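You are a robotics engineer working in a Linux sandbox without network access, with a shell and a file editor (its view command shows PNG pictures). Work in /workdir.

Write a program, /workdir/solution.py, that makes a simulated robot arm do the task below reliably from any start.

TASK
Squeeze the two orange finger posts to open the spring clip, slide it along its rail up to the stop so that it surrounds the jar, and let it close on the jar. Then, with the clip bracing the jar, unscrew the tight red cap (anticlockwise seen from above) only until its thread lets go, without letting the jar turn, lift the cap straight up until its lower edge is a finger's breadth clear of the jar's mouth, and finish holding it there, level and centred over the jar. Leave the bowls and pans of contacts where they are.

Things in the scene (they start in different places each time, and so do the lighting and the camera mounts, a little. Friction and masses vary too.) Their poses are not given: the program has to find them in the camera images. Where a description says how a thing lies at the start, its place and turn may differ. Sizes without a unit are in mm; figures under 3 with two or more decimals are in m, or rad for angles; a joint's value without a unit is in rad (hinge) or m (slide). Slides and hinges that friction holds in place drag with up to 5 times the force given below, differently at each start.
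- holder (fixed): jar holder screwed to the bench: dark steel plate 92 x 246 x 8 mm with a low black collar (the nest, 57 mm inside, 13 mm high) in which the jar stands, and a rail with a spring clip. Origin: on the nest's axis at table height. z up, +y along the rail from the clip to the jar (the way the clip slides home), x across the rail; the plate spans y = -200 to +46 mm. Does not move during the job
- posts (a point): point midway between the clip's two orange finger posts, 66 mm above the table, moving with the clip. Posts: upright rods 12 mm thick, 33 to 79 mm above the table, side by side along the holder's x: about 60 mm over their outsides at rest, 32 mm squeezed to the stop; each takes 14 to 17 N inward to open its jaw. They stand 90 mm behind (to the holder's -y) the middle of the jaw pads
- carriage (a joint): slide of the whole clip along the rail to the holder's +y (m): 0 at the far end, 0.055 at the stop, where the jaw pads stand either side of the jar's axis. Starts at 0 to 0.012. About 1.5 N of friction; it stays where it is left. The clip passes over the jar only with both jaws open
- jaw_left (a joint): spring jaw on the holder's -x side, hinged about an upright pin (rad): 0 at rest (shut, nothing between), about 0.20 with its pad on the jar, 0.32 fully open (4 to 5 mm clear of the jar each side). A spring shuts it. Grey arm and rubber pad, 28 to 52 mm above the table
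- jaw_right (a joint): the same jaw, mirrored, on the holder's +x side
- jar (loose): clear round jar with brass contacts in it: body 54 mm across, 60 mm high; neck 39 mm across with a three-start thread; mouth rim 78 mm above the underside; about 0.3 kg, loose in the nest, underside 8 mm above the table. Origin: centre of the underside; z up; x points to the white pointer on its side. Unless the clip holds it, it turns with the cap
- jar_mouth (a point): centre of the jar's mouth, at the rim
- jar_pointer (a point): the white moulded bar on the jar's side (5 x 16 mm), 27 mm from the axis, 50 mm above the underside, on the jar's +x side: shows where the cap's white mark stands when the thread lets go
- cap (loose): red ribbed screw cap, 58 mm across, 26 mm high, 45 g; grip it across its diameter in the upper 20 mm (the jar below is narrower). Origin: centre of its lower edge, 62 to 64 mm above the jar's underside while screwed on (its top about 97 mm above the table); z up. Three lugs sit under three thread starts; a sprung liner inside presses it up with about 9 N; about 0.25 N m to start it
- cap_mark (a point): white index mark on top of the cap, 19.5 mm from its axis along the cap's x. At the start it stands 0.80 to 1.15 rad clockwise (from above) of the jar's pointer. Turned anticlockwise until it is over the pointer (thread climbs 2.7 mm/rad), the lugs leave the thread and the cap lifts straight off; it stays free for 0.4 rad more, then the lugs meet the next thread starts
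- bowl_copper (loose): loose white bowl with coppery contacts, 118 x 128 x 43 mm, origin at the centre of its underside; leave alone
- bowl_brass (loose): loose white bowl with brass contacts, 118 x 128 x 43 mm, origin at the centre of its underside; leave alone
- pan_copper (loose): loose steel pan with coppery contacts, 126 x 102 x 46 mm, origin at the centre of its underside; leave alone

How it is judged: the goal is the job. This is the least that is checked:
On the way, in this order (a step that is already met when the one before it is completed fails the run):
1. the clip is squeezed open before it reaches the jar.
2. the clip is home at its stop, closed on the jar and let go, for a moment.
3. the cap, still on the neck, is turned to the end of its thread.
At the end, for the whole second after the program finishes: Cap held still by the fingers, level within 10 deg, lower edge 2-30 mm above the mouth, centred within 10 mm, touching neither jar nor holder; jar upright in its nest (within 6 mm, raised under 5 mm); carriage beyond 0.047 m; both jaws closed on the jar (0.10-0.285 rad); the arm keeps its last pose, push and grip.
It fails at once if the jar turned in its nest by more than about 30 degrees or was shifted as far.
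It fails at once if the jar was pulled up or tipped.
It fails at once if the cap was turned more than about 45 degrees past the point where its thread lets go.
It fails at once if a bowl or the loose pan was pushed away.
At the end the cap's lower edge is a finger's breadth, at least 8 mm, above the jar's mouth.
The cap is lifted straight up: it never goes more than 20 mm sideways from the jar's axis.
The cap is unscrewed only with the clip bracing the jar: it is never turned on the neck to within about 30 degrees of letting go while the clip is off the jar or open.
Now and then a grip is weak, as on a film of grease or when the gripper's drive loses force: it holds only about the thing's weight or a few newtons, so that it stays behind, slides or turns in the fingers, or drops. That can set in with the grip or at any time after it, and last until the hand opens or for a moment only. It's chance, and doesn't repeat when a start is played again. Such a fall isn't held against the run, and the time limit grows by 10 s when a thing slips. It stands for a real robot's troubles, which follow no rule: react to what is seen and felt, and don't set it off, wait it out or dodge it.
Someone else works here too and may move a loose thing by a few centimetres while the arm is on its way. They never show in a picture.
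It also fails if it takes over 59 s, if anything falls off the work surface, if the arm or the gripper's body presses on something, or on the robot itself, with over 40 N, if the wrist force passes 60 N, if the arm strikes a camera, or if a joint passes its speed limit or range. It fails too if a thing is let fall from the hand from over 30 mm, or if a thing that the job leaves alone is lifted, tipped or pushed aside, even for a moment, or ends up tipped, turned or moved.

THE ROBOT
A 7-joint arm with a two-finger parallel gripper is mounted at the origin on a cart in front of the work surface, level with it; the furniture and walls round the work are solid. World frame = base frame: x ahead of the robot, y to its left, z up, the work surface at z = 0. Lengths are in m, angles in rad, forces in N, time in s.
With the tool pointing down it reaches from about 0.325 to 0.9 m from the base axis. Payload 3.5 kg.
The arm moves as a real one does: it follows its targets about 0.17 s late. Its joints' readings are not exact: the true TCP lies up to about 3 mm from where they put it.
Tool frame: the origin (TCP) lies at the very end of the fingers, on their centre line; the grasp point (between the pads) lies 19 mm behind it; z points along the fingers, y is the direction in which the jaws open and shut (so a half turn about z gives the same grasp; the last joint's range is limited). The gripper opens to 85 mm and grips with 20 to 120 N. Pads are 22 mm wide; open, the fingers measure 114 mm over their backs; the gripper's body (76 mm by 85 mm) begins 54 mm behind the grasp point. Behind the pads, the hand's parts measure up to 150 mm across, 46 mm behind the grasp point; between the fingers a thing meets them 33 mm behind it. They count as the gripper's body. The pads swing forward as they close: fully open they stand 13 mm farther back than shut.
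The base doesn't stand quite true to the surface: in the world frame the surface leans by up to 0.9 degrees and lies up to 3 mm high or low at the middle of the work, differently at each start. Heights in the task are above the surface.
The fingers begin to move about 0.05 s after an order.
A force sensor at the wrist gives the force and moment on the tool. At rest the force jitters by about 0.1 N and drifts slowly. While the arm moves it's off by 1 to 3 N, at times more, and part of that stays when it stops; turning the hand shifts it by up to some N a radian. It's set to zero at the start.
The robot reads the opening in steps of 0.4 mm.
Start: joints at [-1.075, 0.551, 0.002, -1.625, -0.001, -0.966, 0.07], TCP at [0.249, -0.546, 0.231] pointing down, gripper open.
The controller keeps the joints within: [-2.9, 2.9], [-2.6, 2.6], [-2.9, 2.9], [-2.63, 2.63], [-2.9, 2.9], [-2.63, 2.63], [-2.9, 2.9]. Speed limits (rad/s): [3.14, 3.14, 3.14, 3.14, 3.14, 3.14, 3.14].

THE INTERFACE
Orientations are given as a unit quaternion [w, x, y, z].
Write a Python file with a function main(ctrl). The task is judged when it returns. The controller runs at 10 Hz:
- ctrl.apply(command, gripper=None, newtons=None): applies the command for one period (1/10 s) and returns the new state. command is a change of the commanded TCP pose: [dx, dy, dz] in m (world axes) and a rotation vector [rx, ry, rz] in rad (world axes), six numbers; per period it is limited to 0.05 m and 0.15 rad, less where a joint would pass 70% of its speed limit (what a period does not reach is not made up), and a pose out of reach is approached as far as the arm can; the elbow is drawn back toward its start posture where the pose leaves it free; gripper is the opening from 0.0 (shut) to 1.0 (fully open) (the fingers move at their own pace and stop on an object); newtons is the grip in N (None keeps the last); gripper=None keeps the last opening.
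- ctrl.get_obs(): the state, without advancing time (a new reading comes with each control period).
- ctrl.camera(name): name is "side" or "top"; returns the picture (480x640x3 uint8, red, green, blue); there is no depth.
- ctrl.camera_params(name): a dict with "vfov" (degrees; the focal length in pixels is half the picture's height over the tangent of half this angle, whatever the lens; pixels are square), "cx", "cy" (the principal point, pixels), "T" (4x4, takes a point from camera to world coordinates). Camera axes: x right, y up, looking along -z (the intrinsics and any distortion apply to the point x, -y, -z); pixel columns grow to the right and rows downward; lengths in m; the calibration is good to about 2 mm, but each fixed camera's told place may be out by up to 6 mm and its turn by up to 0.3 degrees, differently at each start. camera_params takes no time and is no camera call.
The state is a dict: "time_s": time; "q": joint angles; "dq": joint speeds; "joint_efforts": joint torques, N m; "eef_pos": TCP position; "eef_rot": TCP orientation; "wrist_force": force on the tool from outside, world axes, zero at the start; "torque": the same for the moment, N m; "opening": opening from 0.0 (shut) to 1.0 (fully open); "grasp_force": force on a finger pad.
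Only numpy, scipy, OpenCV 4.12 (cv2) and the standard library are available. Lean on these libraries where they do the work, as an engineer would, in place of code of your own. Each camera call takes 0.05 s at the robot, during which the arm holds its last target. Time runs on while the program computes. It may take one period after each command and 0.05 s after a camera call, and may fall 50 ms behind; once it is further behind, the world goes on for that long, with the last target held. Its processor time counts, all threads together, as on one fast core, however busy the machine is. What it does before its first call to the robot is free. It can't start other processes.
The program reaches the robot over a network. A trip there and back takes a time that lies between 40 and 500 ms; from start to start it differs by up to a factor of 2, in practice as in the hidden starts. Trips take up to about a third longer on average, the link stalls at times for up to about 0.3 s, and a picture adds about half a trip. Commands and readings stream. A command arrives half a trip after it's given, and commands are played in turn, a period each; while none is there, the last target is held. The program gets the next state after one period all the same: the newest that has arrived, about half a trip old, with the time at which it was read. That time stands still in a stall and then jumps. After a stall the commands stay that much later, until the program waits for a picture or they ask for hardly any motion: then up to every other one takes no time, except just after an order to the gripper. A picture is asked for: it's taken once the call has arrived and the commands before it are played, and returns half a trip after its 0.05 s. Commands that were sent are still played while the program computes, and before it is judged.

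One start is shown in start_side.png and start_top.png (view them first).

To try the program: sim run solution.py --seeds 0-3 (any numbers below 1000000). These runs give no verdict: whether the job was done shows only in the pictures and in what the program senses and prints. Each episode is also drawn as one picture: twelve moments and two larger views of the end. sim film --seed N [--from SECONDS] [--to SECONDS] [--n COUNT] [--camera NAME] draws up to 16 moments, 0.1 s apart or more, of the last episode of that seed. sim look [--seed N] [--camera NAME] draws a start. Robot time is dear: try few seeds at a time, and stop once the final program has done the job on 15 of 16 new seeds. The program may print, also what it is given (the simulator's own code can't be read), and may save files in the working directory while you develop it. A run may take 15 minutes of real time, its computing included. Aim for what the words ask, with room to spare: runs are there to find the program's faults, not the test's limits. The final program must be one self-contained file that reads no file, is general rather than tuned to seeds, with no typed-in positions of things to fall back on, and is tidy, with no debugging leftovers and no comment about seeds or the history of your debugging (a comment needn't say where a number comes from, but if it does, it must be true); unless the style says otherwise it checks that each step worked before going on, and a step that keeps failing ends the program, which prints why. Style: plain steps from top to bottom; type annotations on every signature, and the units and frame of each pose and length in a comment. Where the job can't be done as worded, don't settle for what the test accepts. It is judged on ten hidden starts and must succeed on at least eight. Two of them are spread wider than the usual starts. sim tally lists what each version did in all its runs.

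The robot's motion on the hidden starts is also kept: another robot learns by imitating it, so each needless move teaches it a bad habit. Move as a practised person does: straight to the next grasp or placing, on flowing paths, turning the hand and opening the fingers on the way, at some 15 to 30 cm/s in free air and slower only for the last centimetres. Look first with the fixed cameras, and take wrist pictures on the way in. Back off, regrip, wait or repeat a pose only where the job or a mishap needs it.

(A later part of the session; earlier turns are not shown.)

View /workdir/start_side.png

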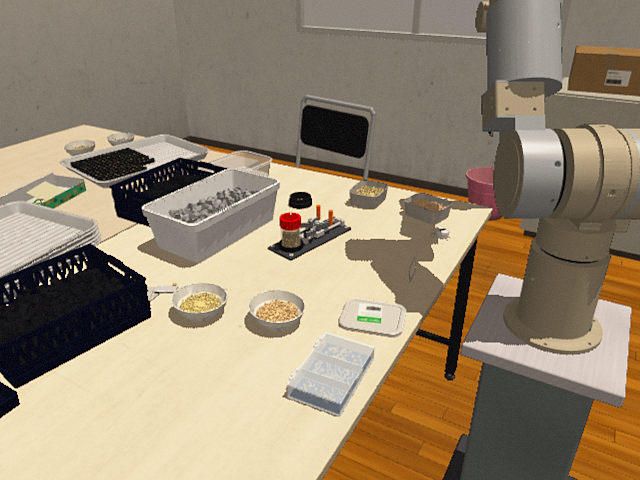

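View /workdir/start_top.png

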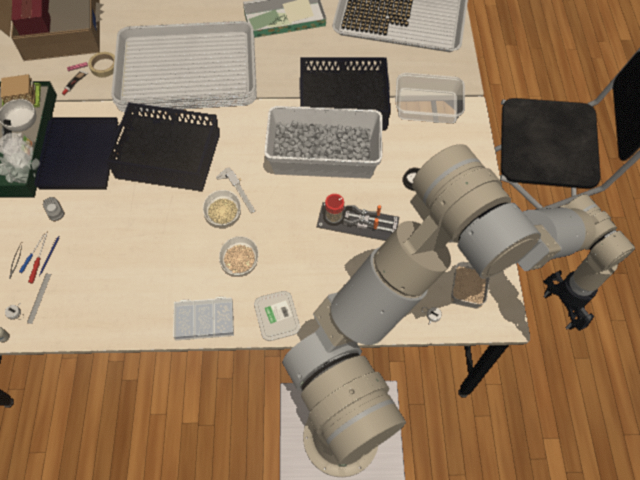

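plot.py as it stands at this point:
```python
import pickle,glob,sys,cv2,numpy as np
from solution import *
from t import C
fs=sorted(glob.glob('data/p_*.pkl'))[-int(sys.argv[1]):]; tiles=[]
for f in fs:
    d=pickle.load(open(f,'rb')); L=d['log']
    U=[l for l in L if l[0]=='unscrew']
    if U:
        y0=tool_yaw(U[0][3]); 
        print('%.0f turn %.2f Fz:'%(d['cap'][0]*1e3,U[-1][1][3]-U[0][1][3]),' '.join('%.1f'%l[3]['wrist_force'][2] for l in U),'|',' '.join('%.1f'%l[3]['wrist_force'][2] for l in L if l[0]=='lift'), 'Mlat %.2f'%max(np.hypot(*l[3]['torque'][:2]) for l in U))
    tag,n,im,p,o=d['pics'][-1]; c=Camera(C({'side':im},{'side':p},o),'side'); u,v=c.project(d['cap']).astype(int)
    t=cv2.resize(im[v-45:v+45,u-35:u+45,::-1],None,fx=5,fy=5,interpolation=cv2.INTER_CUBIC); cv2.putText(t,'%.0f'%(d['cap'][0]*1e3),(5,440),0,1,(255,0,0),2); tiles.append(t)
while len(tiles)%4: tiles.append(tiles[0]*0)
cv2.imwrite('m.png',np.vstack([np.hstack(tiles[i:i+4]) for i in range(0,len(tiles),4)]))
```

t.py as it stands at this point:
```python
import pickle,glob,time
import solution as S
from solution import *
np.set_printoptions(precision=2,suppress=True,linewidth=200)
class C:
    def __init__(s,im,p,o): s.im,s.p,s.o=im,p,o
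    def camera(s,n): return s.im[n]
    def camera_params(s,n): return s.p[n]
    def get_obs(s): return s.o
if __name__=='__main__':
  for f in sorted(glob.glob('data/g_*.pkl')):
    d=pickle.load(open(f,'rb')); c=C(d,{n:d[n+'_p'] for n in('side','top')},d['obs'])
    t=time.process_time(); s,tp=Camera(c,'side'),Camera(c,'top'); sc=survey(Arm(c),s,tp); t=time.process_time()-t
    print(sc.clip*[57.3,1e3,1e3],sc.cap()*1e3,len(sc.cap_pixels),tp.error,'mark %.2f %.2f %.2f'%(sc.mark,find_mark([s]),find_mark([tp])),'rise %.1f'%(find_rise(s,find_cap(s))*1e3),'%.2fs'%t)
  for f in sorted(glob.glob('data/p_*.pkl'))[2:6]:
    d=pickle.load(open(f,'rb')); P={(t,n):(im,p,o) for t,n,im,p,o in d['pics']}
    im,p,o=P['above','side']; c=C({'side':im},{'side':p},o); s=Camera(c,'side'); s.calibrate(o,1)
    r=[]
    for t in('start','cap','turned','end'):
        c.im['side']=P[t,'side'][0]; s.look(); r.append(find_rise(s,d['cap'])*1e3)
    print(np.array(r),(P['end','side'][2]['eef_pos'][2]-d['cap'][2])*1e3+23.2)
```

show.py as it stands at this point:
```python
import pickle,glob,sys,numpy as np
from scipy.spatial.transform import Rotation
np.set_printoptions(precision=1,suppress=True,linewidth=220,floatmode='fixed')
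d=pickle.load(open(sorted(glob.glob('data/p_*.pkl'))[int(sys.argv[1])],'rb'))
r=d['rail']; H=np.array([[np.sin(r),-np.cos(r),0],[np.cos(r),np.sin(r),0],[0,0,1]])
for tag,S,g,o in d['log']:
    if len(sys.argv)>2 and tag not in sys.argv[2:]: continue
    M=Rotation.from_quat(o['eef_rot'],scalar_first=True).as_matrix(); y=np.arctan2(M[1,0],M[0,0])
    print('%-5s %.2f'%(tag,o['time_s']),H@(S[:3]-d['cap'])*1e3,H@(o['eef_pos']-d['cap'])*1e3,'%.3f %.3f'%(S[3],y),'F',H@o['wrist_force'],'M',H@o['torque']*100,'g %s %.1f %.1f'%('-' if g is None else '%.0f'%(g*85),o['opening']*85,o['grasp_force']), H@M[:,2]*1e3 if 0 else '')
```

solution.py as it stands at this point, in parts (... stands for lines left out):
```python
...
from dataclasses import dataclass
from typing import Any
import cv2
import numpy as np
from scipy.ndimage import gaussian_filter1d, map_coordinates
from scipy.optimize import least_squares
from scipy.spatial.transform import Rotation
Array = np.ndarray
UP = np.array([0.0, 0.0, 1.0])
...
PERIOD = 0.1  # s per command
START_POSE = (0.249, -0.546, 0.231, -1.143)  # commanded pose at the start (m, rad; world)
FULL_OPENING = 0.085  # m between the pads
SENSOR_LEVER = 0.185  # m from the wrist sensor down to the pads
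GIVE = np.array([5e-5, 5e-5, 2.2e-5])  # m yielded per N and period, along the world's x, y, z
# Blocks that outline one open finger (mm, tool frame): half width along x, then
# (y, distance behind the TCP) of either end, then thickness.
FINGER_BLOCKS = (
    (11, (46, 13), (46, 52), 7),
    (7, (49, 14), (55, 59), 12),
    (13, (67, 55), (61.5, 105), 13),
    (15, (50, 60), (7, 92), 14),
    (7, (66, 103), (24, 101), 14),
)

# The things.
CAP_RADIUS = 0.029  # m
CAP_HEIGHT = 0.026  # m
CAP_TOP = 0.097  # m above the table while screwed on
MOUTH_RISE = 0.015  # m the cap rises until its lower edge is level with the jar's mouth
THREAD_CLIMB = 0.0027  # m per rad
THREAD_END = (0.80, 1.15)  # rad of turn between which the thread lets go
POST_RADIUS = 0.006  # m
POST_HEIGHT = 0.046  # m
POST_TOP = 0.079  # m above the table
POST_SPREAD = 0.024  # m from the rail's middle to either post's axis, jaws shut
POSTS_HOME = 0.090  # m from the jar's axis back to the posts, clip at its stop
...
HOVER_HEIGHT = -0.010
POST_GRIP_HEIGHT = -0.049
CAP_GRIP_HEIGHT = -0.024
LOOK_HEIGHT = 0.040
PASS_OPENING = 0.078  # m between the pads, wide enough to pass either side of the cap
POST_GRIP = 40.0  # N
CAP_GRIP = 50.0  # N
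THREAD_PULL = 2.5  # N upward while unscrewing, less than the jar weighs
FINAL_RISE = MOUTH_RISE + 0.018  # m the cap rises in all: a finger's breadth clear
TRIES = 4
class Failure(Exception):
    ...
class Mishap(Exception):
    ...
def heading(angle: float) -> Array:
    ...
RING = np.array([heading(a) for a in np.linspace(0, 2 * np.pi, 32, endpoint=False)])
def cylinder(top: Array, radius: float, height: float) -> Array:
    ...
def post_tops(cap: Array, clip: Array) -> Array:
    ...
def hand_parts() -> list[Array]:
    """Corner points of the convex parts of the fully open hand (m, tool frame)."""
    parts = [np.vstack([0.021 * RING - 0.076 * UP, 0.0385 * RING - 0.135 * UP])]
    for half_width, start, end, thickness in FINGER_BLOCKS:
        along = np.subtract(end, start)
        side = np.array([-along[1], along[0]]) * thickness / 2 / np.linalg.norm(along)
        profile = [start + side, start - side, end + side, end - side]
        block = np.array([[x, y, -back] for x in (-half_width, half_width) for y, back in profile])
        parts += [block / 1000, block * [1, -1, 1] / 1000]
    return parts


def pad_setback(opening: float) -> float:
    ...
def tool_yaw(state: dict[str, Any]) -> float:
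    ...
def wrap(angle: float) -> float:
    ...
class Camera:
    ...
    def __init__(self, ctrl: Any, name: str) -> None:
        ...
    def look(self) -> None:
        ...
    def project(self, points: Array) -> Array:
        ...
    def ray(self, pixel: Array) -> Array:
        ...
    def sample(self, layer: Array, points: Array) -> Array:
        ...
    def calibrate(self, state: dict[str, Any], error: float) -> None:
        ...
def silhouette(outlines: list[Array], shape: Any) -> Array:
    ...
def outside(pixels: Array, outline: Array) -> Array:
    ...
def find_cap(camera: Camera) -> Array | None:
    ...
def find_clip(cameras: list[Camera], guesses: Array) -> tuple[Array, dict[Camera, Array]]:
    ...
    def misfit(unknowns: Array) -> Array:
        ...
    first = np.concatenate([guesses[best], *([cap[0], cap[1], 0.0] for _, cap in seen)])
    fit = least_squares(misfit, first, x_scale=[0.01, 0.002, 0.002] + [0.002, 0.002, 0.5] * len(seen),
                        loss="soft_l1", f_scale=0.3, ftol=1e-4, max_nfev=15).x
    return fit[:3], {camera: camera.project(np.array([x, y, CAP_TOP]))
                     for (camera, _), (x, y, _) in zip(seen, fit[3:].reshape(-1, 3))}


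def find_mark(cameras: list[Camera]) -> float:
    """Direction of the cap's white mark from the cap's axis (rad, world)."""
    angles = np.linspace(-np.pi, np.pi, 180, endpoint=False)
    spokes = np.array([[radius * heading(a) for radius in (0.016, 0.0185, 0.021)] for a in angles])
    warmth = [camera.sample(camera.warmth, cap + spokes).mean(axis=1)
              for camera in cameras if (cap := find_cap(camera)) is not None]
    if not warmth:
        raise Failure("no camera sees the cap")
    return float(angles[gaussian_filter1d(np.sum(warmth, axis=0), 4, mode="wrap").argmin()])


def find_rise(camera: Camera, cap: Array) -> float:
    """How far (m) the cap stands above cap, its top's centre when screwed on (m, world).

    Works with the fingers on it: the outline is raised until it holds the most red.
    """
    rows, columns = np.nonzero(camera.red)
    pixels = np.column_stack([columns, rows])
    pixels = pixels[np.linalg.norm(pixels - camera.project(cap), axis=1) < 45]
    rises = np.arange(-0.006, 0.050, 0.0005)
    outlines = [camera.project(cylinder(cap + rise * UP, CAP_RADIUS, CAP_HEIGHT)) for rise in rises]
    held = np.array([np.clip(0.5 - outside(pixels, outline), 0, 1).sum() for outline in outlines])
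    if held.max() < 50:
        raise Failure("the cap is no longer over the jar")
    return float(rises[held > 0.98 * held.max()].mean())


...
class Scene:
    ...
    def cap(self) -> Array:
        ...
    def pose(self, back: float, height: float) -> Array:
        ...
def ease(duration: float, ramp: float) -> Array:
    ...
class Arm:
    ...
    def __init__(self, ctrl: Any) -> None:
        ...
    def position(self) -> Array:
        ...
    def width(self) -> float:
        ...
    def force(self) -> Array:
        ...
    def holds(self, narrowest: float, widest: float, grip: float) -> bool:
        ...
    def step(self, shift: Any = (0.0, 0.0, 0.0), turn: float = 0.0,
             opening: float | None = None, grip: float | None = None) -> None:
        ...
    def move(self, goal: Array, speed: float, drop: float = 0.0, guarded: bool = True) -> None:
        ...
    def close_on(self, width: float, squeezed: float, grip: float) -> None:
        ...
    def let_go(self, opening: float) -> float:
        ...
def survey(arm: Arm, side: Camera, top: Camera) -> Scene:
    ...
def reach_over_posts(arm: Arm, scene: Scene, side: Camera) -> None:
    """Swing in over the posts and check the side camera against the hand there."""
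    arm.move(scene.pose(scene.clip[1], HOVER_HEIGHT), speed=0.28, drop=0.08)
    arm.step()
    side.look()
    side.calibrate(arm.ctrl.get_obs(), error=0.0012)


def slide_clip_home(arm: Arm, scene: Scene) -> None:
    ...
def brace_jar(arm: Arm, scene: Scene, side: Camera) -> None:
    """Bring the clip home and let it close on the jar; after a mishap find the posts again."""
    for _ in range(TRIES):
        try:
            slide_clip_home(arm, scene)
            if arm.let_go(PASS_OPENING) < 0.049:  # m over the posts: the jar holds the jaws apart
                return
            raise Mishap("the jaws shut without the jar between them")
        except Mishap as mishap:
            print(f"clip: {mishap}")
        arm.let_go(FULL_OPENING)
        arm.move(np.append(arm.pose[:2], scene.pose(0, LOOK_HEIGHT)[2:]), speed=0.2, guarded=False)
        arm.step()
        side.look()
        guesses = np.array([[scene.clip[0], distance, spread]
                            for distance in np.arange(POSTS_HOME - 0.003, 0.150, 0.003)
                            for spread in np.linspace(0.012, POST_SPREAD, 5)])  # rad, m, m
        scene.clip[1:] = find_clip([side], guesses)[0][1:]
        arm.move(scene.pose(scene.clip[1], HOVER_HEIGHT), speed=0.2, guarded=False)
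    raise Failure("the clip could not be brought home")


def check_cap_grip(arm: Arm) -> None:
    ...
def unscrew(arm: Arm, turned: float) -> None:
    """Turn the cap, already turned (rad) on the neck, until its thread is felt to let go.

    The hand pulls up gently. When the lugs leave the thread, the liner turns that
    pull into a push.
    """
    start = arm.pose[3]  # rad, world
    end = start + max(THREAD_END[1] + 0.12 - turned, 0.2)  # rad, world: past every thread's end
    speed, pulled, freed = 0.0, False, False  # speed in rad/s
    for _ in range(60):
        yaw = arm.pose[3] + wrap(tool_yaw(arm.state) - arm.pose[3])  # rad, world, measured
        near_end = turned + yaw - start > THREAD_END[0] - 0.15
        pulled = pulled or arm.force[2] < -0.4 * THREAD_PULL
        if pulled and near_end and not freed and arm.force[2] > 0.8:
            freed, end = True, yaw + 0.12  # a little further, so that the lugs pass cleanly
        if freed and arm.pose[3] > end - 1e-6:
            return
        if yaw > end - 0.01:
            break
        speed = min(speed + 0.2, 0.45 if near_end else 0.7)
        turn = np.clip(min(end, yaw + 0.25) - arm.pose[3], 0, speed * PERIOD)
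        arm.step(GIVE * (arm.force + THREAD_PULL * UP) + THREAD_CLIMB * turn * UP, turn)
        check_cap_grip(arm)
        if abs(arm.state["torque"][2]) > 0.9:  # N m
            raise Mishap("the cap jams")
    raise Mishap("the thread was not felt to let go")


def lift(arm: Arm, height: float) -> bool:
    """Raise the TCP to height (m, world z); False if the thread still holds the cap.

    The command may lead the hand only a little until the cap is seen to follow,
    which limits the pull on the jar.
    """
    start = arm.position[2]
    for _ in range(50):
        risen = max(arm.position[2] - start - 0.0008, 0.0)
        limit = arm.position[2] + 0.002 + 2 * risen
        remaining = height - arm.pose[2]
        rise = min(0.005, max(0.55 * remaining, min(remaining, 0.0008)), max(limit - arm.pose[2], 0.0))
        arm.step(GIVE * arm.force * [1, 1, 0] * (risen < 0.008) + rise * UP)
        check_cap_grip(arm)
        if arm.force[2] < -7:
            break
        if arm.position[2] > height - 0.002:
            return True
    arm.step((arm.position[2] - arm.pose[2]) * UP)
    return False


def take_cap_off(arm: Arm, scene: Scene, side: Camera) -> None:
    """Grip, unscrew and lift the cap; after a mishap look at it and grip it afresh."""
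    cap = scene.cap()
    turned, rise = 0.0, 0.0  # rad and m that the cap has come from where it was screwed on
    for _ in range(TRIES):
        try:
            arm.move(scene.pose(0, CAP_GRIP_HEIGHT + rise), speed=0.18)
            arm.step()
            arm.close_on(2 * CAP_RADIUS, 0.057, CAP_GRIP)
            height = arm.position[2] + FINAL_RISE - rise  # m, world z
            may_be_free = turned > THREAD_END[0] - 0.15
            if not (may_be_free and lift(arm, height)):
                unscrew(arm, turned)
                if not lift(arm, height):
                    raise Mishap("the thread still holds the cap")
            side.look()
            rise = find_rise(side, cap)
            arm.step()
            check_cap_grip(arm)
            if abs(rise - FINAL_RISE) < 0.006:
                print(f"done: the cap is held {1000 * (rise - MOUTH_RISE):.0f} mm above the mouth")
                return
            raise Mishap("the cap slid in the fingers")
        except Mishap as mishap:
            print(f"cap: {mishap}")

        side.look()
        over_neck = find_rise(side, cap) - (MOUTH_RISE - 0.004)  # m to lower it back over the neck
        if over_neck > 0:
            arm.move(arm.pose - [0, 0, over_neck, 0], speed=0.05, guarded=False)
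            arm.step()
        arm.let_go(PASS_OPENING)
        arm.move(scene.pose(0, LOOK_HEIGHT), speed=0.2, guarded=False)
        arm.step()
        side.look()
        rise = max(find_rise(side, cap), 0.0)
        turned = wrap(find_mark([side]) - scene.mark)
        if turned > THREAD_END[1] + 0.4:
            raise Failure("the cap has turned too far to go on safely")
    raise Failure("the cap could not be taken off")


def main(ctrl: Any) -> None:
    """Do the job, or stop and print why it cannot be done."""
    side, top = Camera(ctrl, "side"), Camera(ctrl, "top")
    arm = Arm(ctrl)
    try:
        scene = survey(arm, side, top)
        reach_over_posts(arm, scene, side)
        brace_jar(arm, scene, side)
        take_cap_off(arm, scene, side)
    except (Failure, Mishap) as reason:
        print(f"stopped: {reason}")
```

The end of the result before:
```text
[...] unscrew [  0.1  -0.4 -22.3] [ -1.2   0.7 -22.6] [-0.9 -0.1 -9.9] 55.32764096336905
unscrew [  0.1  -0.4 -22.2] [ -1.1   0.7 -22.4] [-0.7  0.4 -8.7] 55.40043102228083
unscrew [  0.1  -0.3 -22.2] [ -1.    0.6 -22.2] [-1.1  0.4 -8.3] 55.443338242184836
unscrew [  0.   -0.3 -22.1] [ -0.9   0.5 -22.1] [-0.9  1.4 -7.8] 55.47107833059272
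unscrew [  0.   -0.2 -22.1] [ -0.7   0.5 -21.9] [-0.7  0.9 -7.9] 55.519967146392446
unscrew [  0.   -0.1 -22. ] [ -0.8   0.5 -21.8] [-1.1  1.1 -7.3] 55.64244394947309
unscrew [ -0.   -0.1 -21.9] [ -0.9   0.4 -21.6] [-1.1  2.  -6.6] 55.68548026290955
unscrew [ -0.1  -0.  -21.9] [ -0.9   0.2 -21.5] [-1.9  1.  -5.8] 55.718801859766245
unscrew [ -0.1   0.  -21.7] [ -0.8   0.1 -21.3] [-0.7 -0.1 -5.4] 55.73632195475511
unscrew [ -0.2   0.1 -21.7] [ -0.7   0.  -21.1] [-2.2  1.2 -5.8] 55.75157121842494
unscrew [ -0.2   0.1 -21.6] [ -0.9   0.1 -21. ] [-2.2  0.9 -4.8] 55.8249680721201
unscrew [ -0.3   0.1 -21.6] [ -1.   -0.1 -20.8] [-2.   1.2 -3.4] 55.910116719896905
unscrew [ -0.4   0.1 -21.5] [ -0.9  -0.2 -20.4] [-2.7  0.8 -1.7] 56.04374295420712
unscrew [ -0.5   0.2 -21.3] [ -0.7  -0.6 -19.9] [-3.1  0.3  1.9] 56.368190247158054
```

```bash
cd /workdir; cat > faults.py <<'E'

_F=dict(on=False,done=False,n=0)
_TAG,_AT,_LEN,_W,_SPOOF={'A':('unscrew',8,99,60,True),'B':('unscrew',8,5,60,True),'C':('lift',11,2,62,False),'D':('lift',2,99,60,True),'E':('slide_clip_home',7,99,62,False),'F':('x',0,0,0,0),'G':('slide_clip_home',4,99,62,False)}[MODE]
def _fault(s,tag,cmd,g,n):
    if g is not None and not _F['on']: s.g=g
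    if _F['on']:
        _F['k']+=1
        if tag=='let_go': _F['on']=False
        elif _F['k']>=_LEN: _F['on']=False; g=s.g
    elif not _F['done'] and tag==_TAG:
        _F['n']+=1
        if _F['n']==_AT: _F.update(on=True,done=True,k=0); g=_W/85
    if _F['on']: _F['t']=4
    return cmd,g,n
_ap=_Spy.apply
def _apply(s,cmd,gripper=None,newtons=None):
    tag=_sys._getframe(2).f_code.co_name
    s.S=s.S+[*cmd[:3],cmd[5]]
    cmd,g,n=_fault(s,tag,list(cmd),gripper,newtons)
    o=s.c.apply(cmd,gripper=g,newtons=n); s.log.append((tag[:7],s.S,gripper,o))
    if _SPOOF and _F.get('t',0)>0 and tag!='let_go':
        _F['t']-=1; o=dict(o,opening=56/85,grasp_force=52.)
    return o
_Spy.apply=_apply
def _fault_image(n,im):
    if MODE=='F' and n=='top': im=im.copy(); im[150:340]=220
    return im
E
i=7; for m in A B C D E F G; do (cat solution.py harness.py; echo "MODE='$m'"; cat faults.py) > dev_$m.py; echo == $m; sim run dev_$m.py --seeds $i | grep -v -e drawn -e printed -e '^1 run'; i=$((i+1)); done; python3 plot.py 7
```

View /workdir/m.png

```text
== A
seed 7: ran (20.57 s, 0.12 s of it while the program computed)
  peaks (forces smoothed over 0.04 s; joint_speed as a share of its limit): {'wrist_N': 15.34, 'joint_speed': 0.26}
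    cap: the cap slid in the fingers
    done: the cap is held 18 mm above the mouth
    cap [595.1 122.4  94.1] rail 67 first [-2.8  0.9  3.4] second [-3.2  1.3  1.7] cams [('side', 0.0012), ('top', 0.0025)] end [-1.   0.2 10.5]
== B
seed 8: ran (14.52 s, 0.15 s of it while the program computed)
  peaks (forces smoothed over 0.04 s; joint_speed as a share of its limit): {'wrist_N': 21.89, 'joint_speed': 0.24}
    cap: the thread still holds the cap
    stopped: the cap has turned too far to go on safely
    cap [507.6  55.5  92.6] rail 84 first [-4.7  0.4  6.3] second [-2.9  2.4  1.9] cams [('side', 0.0012), ('top', 0.0025)] end [-0.5  0.3 31.2]
== C
seed 9: ran (18.13 s, 0.17 s of it while the program computed)
  peaks (forces smoothed over 0.04 s; joint_speed as a share of its limit): {'wrist_N': 28.89, 'joint_speed': 0.24}
    cap: the grip on the cap gave way
    done: the cap is held 16 mm above the mouth
    cap [499.   12.9  94.8] rail 102 first [ 0.2 -0.2  0.3] second [ 0.1 -0.1 -0.1] cams [('side', 0.0012), ('top', 0.0025)] end [ 0.   0.1 10.3]
== D
seed 10: ran (20.42 s, 0.12 s of it while the program computed)
  peaks (forces smoothed over 0.04 s; joint_speed as a share of its limit): {'wrist_N': 16.88, 'joint_speed': 0.26}
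    cap: the cap slid in the fingers
    done: the cap is held 17 mm above the mouth
    cap [674.4 -61.1  91.9] rail 57 first [-0.8 -0.9  4.1] second [-0.8  0.3  0.4] cams [('side', 0.0012), ('top', 0.0025)] end [ 0.3  0.2 10.7]
== E
seed 11: ran (18.8 s, 0.12 s of it while the program computed)
  peaks (forces smoothed over 0.04 s; joint_speed as a share of its limit): {'wrist_N': 16.57, 'joint_speed': 0.28}
    clip: the posts slipped from the grip
    done: the cap is held 16 mm above the mouth
    cap [660.5 -14.5  91.2] rail 43 first [-4.   0.4  5.8] second [-5.   0.4  2.2] cams [('side', 0.0012), ('top', 0.0025)] end [-0.1 -0.1 10.4]
== F
seed 12: ran (13.92 s, 0.07 s of it while the program computed)
  peaks (forces smoothed over 0.04 s; joint_speed as a share of its limit): {'wrist_N': 19.0, 'joint_speed': 0.27}
    done: the cap is held 17 mm above the mouth
    cap [639.2  49.8  93.1] rail 52 first [4.1 1.  3.9] second [-8.6  2.8  3.9] cams [('side', 0.0012)] end [-0.3 -0.   9.9]
== G
seed 13: ran (21.78 s, 0.12 s of it while the program computed)
  peaks (forces smoothed over 0.04 s; joint_speed as a share of its limit): {'wrist_N': 19.97, 'joint_speed': 0.22}
    clip: the posts slipped from the grip
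    cap: the grip on the cap gave way
    done: the cap is held 18 mm above the mouth
    cap [601.3 178.1  94.4] rail 88 first [-0.2 -0.2  3.4] second [-1.   0.7  0.6] cams [('side', 0.0012), ('top', 0.0025)] end [-0.5  0.1 10.6]
595 turn 0.80 Fz: -3.6 -3.5 -3.6 -3.4 -3.7 -4.8 -4.5 -4.0 -0.8 -0.6 -0.5 -1.2 0.0 1.0 0.1 1.4 0.8 0.1 0.0 -1.1 -1.0 -2.3 -1.7 -1.5 -2.3 -1.5 -0.4 0.7 2.6 2.4 | 0.8 -0.7 -0.0 -0.8 -0.6 -1.0 -0.3 -0.5 -1.2 -1.2 -0.8 -0.5 -0.4 0.1 -0.3 2.3 1.4 0.0 -0.1 -0.6 -1.1 -0.1 -0.8 -0.6 -0.4 -0.9 -0.8 0.2 -0.3 Mlat 0.47
508 turn 0.84 Fz: 1.9 1.4 1.5 0.7 -0.5 -0.4 -1.2 -1.9 -0.5 0.5 0.3 -0.4 1.3 5.4 | 3.3 1.7 -7.3 -11.3 Mlat 0.24
499 turn 1.18 Fz: -0.7 -0.2 1.2 1.1 0.8 -0.8 -1.8 -2.3 -2.1 -2.5 -3.4 -3.7 -2.8 -2.5 -2.7 -3.1 -3.9 -3.4 -3.5 -2.1 1.9 2.4 | 2.5 1.1 0.6 -0.2 -0.7 -1.1 -0.5 -1.2 -1.0 -0.4 -0.3 -0.5 -0.0 -0.4 -0.2 -0.6 -0.9 -0.6 -0.7 -1.1 -0.9 -0.9 -0.6 -0.7 Mlat 0.53
674 turn 1.15 Fz: -3.2 -4.3 -5.2 -4.8 -5.3 -5.2 -5.4 -6.3 -6.0 -5.4 -5.1 -5.5 -5.1 -4.5 -3.1 -4.1 -4.1 -3.6 -2.6 -2.6 -2.5 -2.3 -1.2 -0.6 2.0 | 3.4 2.5 2.2 0.2 0.0 -0.4 0.1 -0.2 -0.7 0.2 -0.2 0.3 0.3 -0.6 -0.5 0.1 -0.1 0.0 -0.3 -0.3 -0.6 -1.0 -0.7 -0.5 -0.9 0.0 -0.9 -1.6 -1.0 -1.0 Mlat 0.49
660 turn 1.09 Fz: -2.2 -2.2 -2.4 -3.0 -3.2 -1.8 -3.4 -3.2 -5.0 -4.2 -3.8 -3.2 -3.8 -3.9 -3.6 -3.1 -2.4 -2.4 2.4 2.5 | 2.5 2.9 2.2 1.3 -0.2 -0.2 -0.6 -0.8 -0.4 -0.3 -0.6 -1.1 -0.6 0.4 -0.2 -0.6 Mlat 0.33
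639 turn 1.04 Fz: -2.2 -2.1 -2.1 -2.0 -2.4 -3.2 -3.4 -3.2 -2.8 -4.5 -4.0 -4.6 -2.8 -3.5 -3.5 -2.0 -1.0 2.2 3.3 | 2.5 1.6 0.5 -0.1 -0.2 0.2 -0.3 -0.6 -1.0 -0.4 0.1 -0.2 -0.2 Mlat 0.35
601 turn 0.76 Fz: 0.3 -1.5 -1.5 -4.1 -5.4 -4.6 -3.0 -1.0 0.7 1.5 0.5 0.3 0.3 -1.1 -1.2 -1.4 -1.0 -2.9 -3.4 -2.2 -0.7 2.3 | 1.9 2.4 0.2 0.1 -0.6 -0.8 -0.0 -0.9 -0.5 -0.6 -0.3 -0.6 -0.5 -0.4 -0.8 Mlat 0.29
```

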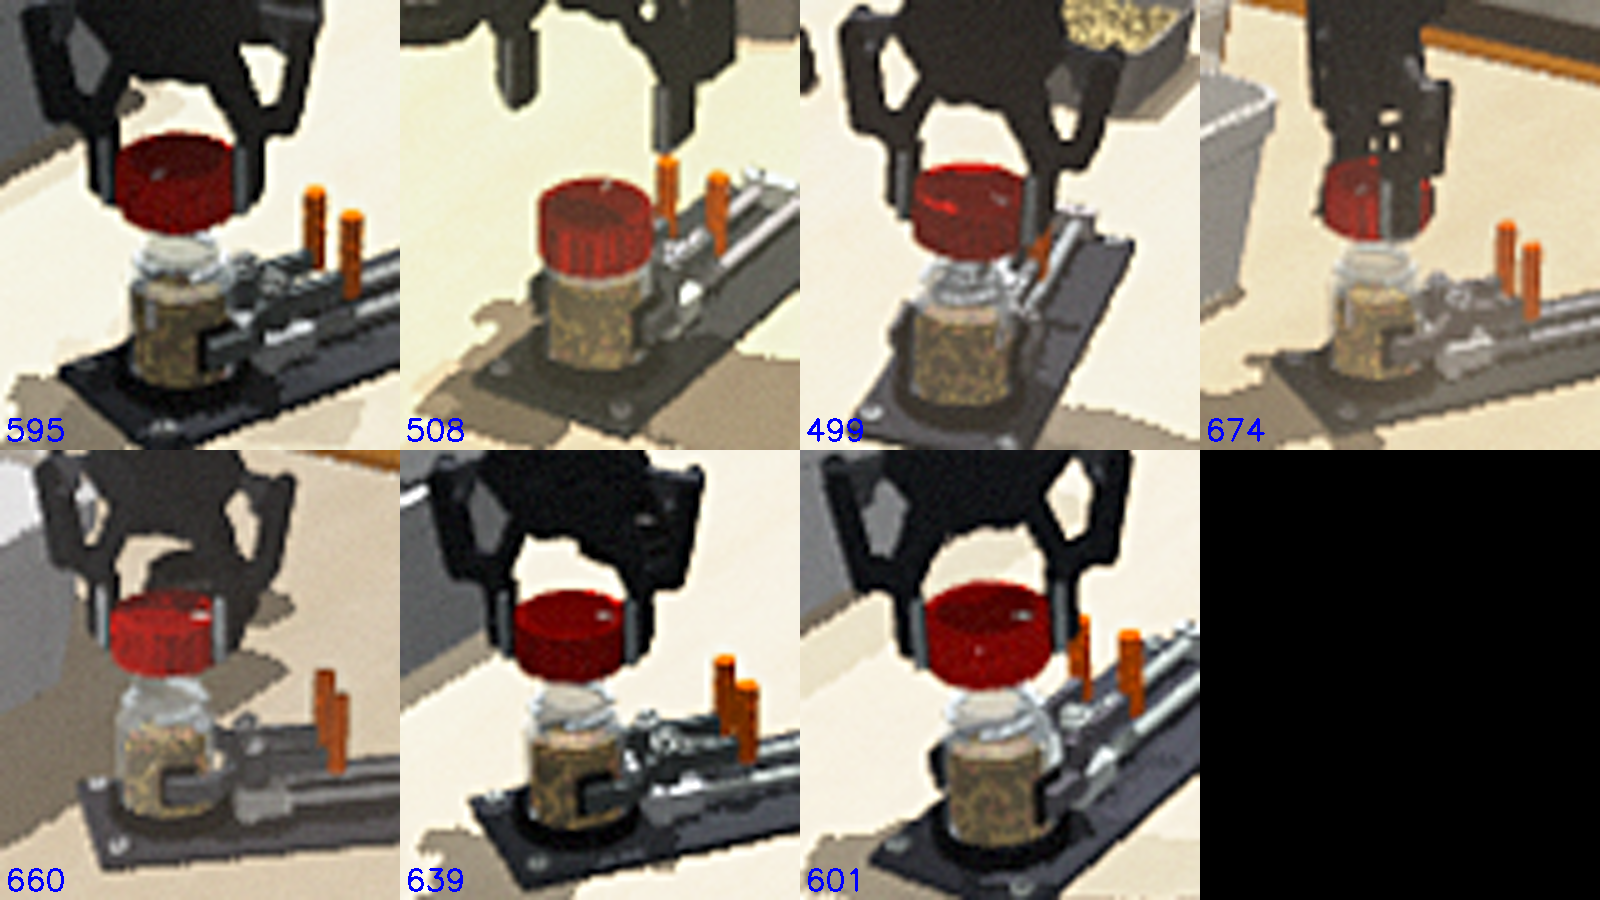

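```bash
cd /workdir; cat > st.py <<'E'
import pickle,glob,numpy as np,solution as S
from solution import *
from t import C
np.set_printoptions(precision=2,suppress=True,linewidth=200)
mm=cv2.minMaxLoc; sc_=[]
def spy(a): r=mm(a); sc_.append(r[1]); return r
cv2.minMaxLoc=spy
R=[];tiles=[]
for f in sorted(glob.glob('data/p_*.pkl'))[6:]:
    d=pickle.load(open(f,'rb')); pics=d['pics']
    c=C({p[1]:p[2] for p in pics[:2]},{p[1]:p[3] for p in pics[:2]},pics[1][4]); s,tp=Camera(c,'side'),Camera(c,'top'); c0=s.centre,tp.centre
    sc=survey(Arm(c),s,tp); c.im['side']=pics[2][2]; s.look(); s.calibrate(pics[2][4],.0012)
    if len(sc.cap_pixels)==2:
        def tri():
            A=[(np.eye(3)-np.outer(k.ray(p),k.ray(p)),k.pose[:3,3]) for k,p in sc.cap_pixels.items()]
            return np.linalg.solve(sum(a for a,_ in A),sum(a@b for a,b in A))
        a=tri(); sh=np.r_[s.centre-c0[0],tp.centre-c0[1]]; k=s.centre; s.centre,tp.centre=c0; b=tri(); s.centre=k
        R.append(np.r_[sh,a[2]*1e3,b[2]*1e3,(a-d['cap'])[:2]*1e3,(b-d['cap'])[:2]*1e3]); print(R[-1],np.array(sc_[-2:]),'vz %.0f'%((pics[2][4]['eef_pos'][2]-[l for l in d['log'] if l[0]=='reach_o'][0][1][2])*1e3))
    for tag,n,im,p,o in pics[3:]:
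        if o['opening']>.85 and tag=='take_cap_off':
            c.im['side']=im; s.look(); cap=find_cap(s); m=find_mark([s]); u,v=s.project(cap).astype(int)
            t=cv2.resize(im[v-18:v+22,u-20:u+20,::-1],None,fx=10,fy=10,interpolation=0)
            for a_,col in((m,(0,255,0)),(sc.mark,(255,0,0))): cv2.circle(t,tuple(((s.project(cap+.0195*heading(a_))-[u-20.5,v-18.5])*10).astype(int)),5,col,2)
            cv2.polylines(t,[((s.project(cap+RING*.029)-[u-20.5,v-18.5])*10).astype(np.int32)],True,(255,255,0))
            cv2.putText(t,'%.0f %.2f %.1f'%(d['cap'][0]*1e3,wrap(m-sc.mark),find_rise(s,d['cap'])*1e3),(5,390),0,1,(255,0,0),2); tiles.append(t)
print(np.mean(R,0),np.std(R,0),sep='\n')
while len(tiles)%3: tiles.append(tiles[0]*0)
cv2.imwrite('m.png',np.vstack([np.hstack(tiles[i:i+3]) for i in range(0,len(tiles),3)]))
E
python3 st.py; python3 show.py -6 unscrew lift let_go| cut -c1-150 | tail -32
```

View /workdir/m.png

```text
[ 1.25 -3.75  3.75 -1.5  92.66 97.85 -3.82  3.3  -1.56 -7.66] [0.89 0.73] vz 2
[  0.75  -2.75   2.5   -2.    96.34 100.03  -2.25   2.4    1.18  -5.27] [0.91 0.87] vz 2
[ 0.25 -0.25  2.    4.   96.08 92.82  1.63 -0.3  -3.25 -3.65] [0.89 0.86] vz 2
[ 1.   -2.25  1.75  1.25 90.69 93.99  1.34 -1.11 -2.08 -5.39] [0.87 0.81] vz 2
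[-0.5  -2.25  0.5  -2.5  95.28 99.63 -1.8   1.98  2.51 -0.63] [0.89 0.78] vz 2
[  2.75  -5.     3.    -0.25  93.21 103.63  -1.7    1.54  -6.02  -6.67] [0.88 0.78] vz 1
[-2.    2.75  0.75 -2.75 93.52 83.15  0.69 -1.15 10.98 -4.76] [0.9  0.72] vz 2
[-0.5  -0.25  0.    0.5  90.17 90.3   1.36 -1.37  1.21 -0.82] [0.9  0.79] vz 1
[-2.75 -3.5   2.25  2.75 91.93 94.34 -1.55  2.42 -1.02 -1.09] [0.9  0.79] vz 1
[ 2.   -2.    1.25 -2.5  94.48 99.02  0.68  0.18  2.11 -4.94] [0.9  0.87] vz 1
[ 0.23 -1.93  1.77 -0.3  93.44 95.48 -0.54  0.79  0.4  -4.09]
[1.62 2.09 1.11 2.25 2.03 5.59 1.8  1.65 4.33 2.36]
let_go 7.08 [  0.9 -86.6 -40.4] [  0.6 -88.4 -40.1] -1.680 -1.685 F [ -0.5 -20.1  -2.5] M [-409.0  -45.9   -6.6] g 32 28.1 41.5 
let_go 7.19 [  0.9 -86.6 -40.4] [  0.4 -88.2 -40.4] -1.680 -1.685 F [ -0.3 -20.0  -6.3] M [-399.1  -46.8   -5.4] g 44 31.7 17.1 
let_go 7.29 [  0.9 -86.6 -40.4] [  0.0 -88.0 -40.9] -1.680 -1.685 F [  1.0  -7.6 -13.7] M [-154.8  -56.2   -5.5] g 56 38.2 15.1 
let_go 7.37 [  0.9 -86.6 -40.4] [ -0.2 -86.5 -40.8] -1.680 -1.682 F [-1.3  0.7 -0.2] M [1.5 2.2 1.8] g 68 46.5 0.0 
let_go 7.49 [  0.9 -86.6 -40.4] [  0.3 -86.3 -40.3] -1.680 -1.681 F [-1.0  0.8  0.8] M [-0.9 -0.1  1.9] g 78 62.0 0.0 
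unscrew 9.09 [ -0.1  -0.0 -22.9] [  0.2  -0.1 -22.6] -1.660 -1.680 F [-0.9  0.5  1.9] M [-8.0 11.4 -0.2] g - 56.2 53.0 
unscrew 9.18 [ -0.1  -0.0 -22.7] [  0.2  -0.1 -22.6] -1.620 -1.679 F [-0.5  0.3  1.4] M [-11.8  -2.0  -2.2] g - 56.2 53.0 
unscrew 9.29 [ -0.1  -0.1 -22.4] [  0.1  -0.0 -22.6] -1.560 -1.667 F [-0.0  0.4  1.5] M [-12.2  -6.3  -3.7] g - 56.2 53.0 
unscrew 9.39 [ -0.1  -0.1 -22.2] [ -0.1   0.0 -22.5] -1.490 -1.638 F [0.3 0.4 0.7] M [-8.4 -7.5 -5.3] g - 56.2 52.9 
unscrew 9.48 [ -0.1  -0.1 -21.9] [ -0.3   0.1 -22.4] -1.420 -1.596 F [-1.0  1.3 -0.5] M [-1.2 -4.4 -4.4] g - 56.2 52.9 
unscrew 9.59 [ -0.1  -0.2 -21.7] [ -0.4   0.2 -22.1] -1.350 -1.531 F [-0.3  1.8 -0.4] M [ 6.8 -4.9 -5.2] g - 56.2 53.1 
unscrew 9.68 [ -0.0  -0.1 -21.4] [ -0.6   0.1 -22.0] -1.281 -1.470 F [-1.0  0.8 -1.2] M [10.5 -1.7 -4.7] g - 56.2 53.3 
unscrew 9.79 [ -0.0  -0.1 -21.2] [ -0.7   0.1 -21.7] -1.220 -1.396 F [ 0.2  1.0 -1.9] M [11.5 -0.2 -6.5] g - 55.8 53.4 
unscrew 9.89 [ -0.0  -0.1 -21.0] [ -1.1  -0.2 -21.7] -1.150 -1.327 F [-0.7 -0.4 -0.5] M [0.4 7.2 1.8] g - 59.5 0.0 
unscrew 9.97 [ -0.1  -0.1 -20.8] [ -0.3  -0.3 -21.0] -1.080 -1.278 F [ 0.3 -0.0  0.5] M [-0.2 -1.4  0.7] g - 60.2 0.0 
unscrew 10.08 [ -0.1  -0.1 -20.6] [ -0.3  -0.2 -20.7] -1.028 -1.201 F [-0.2  0.3  0.3] M [ 0.7 -1.8 -0.9] g - 60.2 0.0 
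unscrew 10.19 [ -0.1  -0.1 -20.3] [ -0.3  -0.3 -20.5] -0.958 -1.127 F [-0.1  0.2 -0.4] M [ 1.8 -1.4 -0.4] g - 60.2 0.0 
unscrew 10.28 [ -0.1  -0.1 -20.1] [ -0.3  -0.3 -20.2] -0.888 -1.071 F [0.7 0.8 1.3] M [ 1.3 -1.1 -0.4] g - 60.2 0.0 
unscrew 10.39 [ -0.1  -0.1 -19.8] [ -0.6  -0.6 -20.0] -0.821 -1.002 F [0.1 2.0 5.4] M [13.7 20.0 -4.6] g - 56.2 54.4 
lift  10.49 [ -0.1  -0.1 -18.0] [ -0.7  -0.6 -19.5] -0.821 -0.935 F [-1.7  0.3  3.3] M [-2.4 36.6 -6.9] g - 55.8 52.1 
lift  10.59 [ -0.2  -0.1 -17.5] [ -0.9  -0.7 -19.3] -0.821 -0.872 F [-0.3  0.2  1.7] M [-5.8 27.0 -9.4] g - 55.8 52.5 
lift  10.69 [ -0.3  -0.1 -17.3] [ -1.0  -0.7 -18.9] -0.821 -0.840 F [-0.1 -0.2 -7.3] M [-18.3  17.6  -7.4] g - 55.8 54.4 
lift  10.79 [ -0.3  -0.1 -18.9] [ -1.7  -0.6 -18.7] -0.821 -0.826 F [  1.0  -1.5 -11.3] M [-29.0   3.7  -5.9] g - 55.8 55.2 
let_go 11.02 [ -1.7  -0.6 -18.7] [ -0.7  -0.6 -17.3] -0.821 -0.821 F [-1.1 -1.3 -3.3] M [-33.5  42.7  -2.1] g 60 55.8 55.4 
let_go 11.02 [ -1.7  -0.6 -18.7] [ -0.7  -0.6 -17.3] -0.821 -0.821 F [-1.1 -1.3 -3.3] M [-33.5  42.7  -2.1] g 72 55.8 55.4 
let_go 11.29 [ -1.7  -0.6 -18.7] [ -0.5  -0.5 -18.0] -0.821 -0.821 F [-1.4 -2.7  0.6] M [-54.1  44.1  -0.8] g 78 57.3 4.8
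```

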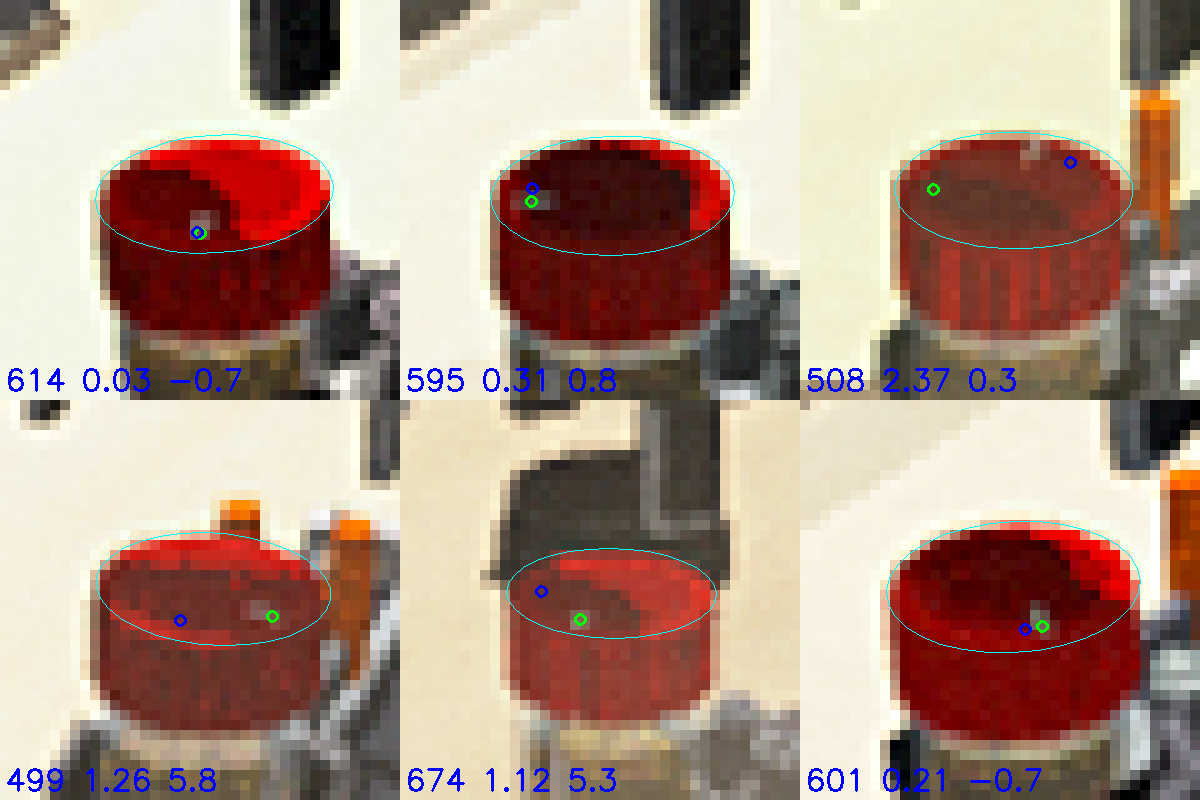

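```bash
cd /workdir; python3 - <<'E'
s=open('solution.py').read()
def rep(a,b):
    global s
    assert s.count(a)==1,a
    s=s.replace(a,b)
a=s.index("def find_mark("); b=s.index("def find_rise(")
s=s[:a]+'''def find_mark(cameras: list[Camera], first: float = -np.pi, last: float = np.pi) -> float:
    """Direction of the cap's white mark from its axis, between first and last (rad, world)."""
    angles = first + np.linspace(0, 2 * np.pi, 180, endpoint=False)
    spokes = np.array([[radius * heading(a) for radius in (0.015, 0.018, 0.021)] for a in angles])
    greens = [camera.sample(camera.image[..., 1].astype(np.float32), cap + spokes).mean(axis=1)
              for camera in cameras if (cap := find_cap(camera)) is not None]
    if not greens:
        raise Failure("no camera sees the cap")
    green = np.sum(greens, axis=0)  # white has it, red does not
    ridge = gaussian_filter1d(green, 3, mode="wrap") - gaussian_filter1d(green, 15, mode="wrap")
    return float(angles[ridge[angles <= last].argmax()])


'''+s[b:]
rep('''    (11, (46, 13), (46, 52), 7),
    (7, (49, 14), (55, 59), 12),
    (13, (67, 55), (61.5, 105), 13),
    (15, (50, 60), (7, 92), 14),
    (7, (66, 103), (24, 101), 14),
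''','''    (11, (46, 14), (46, 54), 7),
    (7, (49, 16), (55, 61), 12),
    (13, (67, 57), (61.5, 107), 13),
    (15, (50, 62), (7, 94), 14),
    (7, (66, 105), (24, 103), 14),
''')
rep("0.021 * RING - 0.076 * UP","0.021 * RING - 0.078 * UP")
rep('''speed=0.28, drop=0.08)
    arm.step()
''','''speed=0.28, drop=0.08)
    arm.step()
    arm.step()  # the arm catches up, so that picture and reading agree
''')
rep("arm.force[2] > 0.8","arm.force[2] > 1.3")
rep("start - 0.0008, 0.0)","start - 0.001, 0.0)")
rep("arm.position[2] + 0.002 + 2 * risen","arm.position[2] + 0.0016 + 2.5 * risen")
rep("arm.force[2] < -7","arm.force[2] < -5")
rep("    arm.step((arm.position[2] - arm.pose[2]) * UP)\n","    arm.step((max(start, arm.position[2] - 0.001) - arm.pose[2]) * UP)\n")
rep('''        side.look()
        over_neck''','''        most = turned + arm.pose[3] - scene.pose(0, 0)[3]  # rad, had it turned with the hand
        side.look()
        over_neck''')
rep("turned = wrap(find_mark([side]) - scene.mark)","turned = find_mark([side], scene.mark + turned - 0.2, scene.mark + most + 0.15) - scene.mark")
open('solution.py','w').write(s)
E
python3 st.py | tail -2; python3 t.py | cut -c45-110 | head -14
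```

View /workdir/m.png

```text
[ 0.2  -1.23  1.52  0.05 94.92 95.47 -0.2   0.01  0.41 -4.1 ]
[1.63 2.09 1.06 2.22 1.94 5.59 1.8  1.55 4.33 2.36]
 0.0025 mark -1.01 -1.01 -0.98 rise 0.8 0.22s
] 2 0.0025 mark -0.10 -0.07 -0.10 rise 0.3 0.33s
] 2 0.0025 mark 2.13 2.16 2.09 rise 0.3 0.30s
] 2 0.0025 mark 2.90 2.90 2.90 rise 0.3 0.30s
] 2 0.0025 mark 1.92 1.92 1.95 rise 0.5 0.28s
] 2 0.0025 mark -3.14 -3.11 3.11 rise 0.3 0.30s
] 2 0.0025 mark -2.02 -1.99 -2.23 rise 0.3 0.20s
] 2 0.0025 mark 0.42 0.38 0.52 rise 0.5 0.27s
] 2 0.0025 mark -1.88 -1.92 -1.88 rise 0.3 0.31s
] 2 0.0025 mark 1.64 1.64 1.64 rise 0.3 0.33s
] 2 0.0025 mark 0.56 0.63 0.52 rise 0.3 0.28s
] 2 0.0025 mark 2.27 2.27 2.23 rise 0.0 0.32s
] 2 0.0025 mark 2.30 2.30 2.27 rise 0.3 0.33s
] 2 0.0025 mark 2.30 2.30 2.34 rise 0.5 0.28s
```

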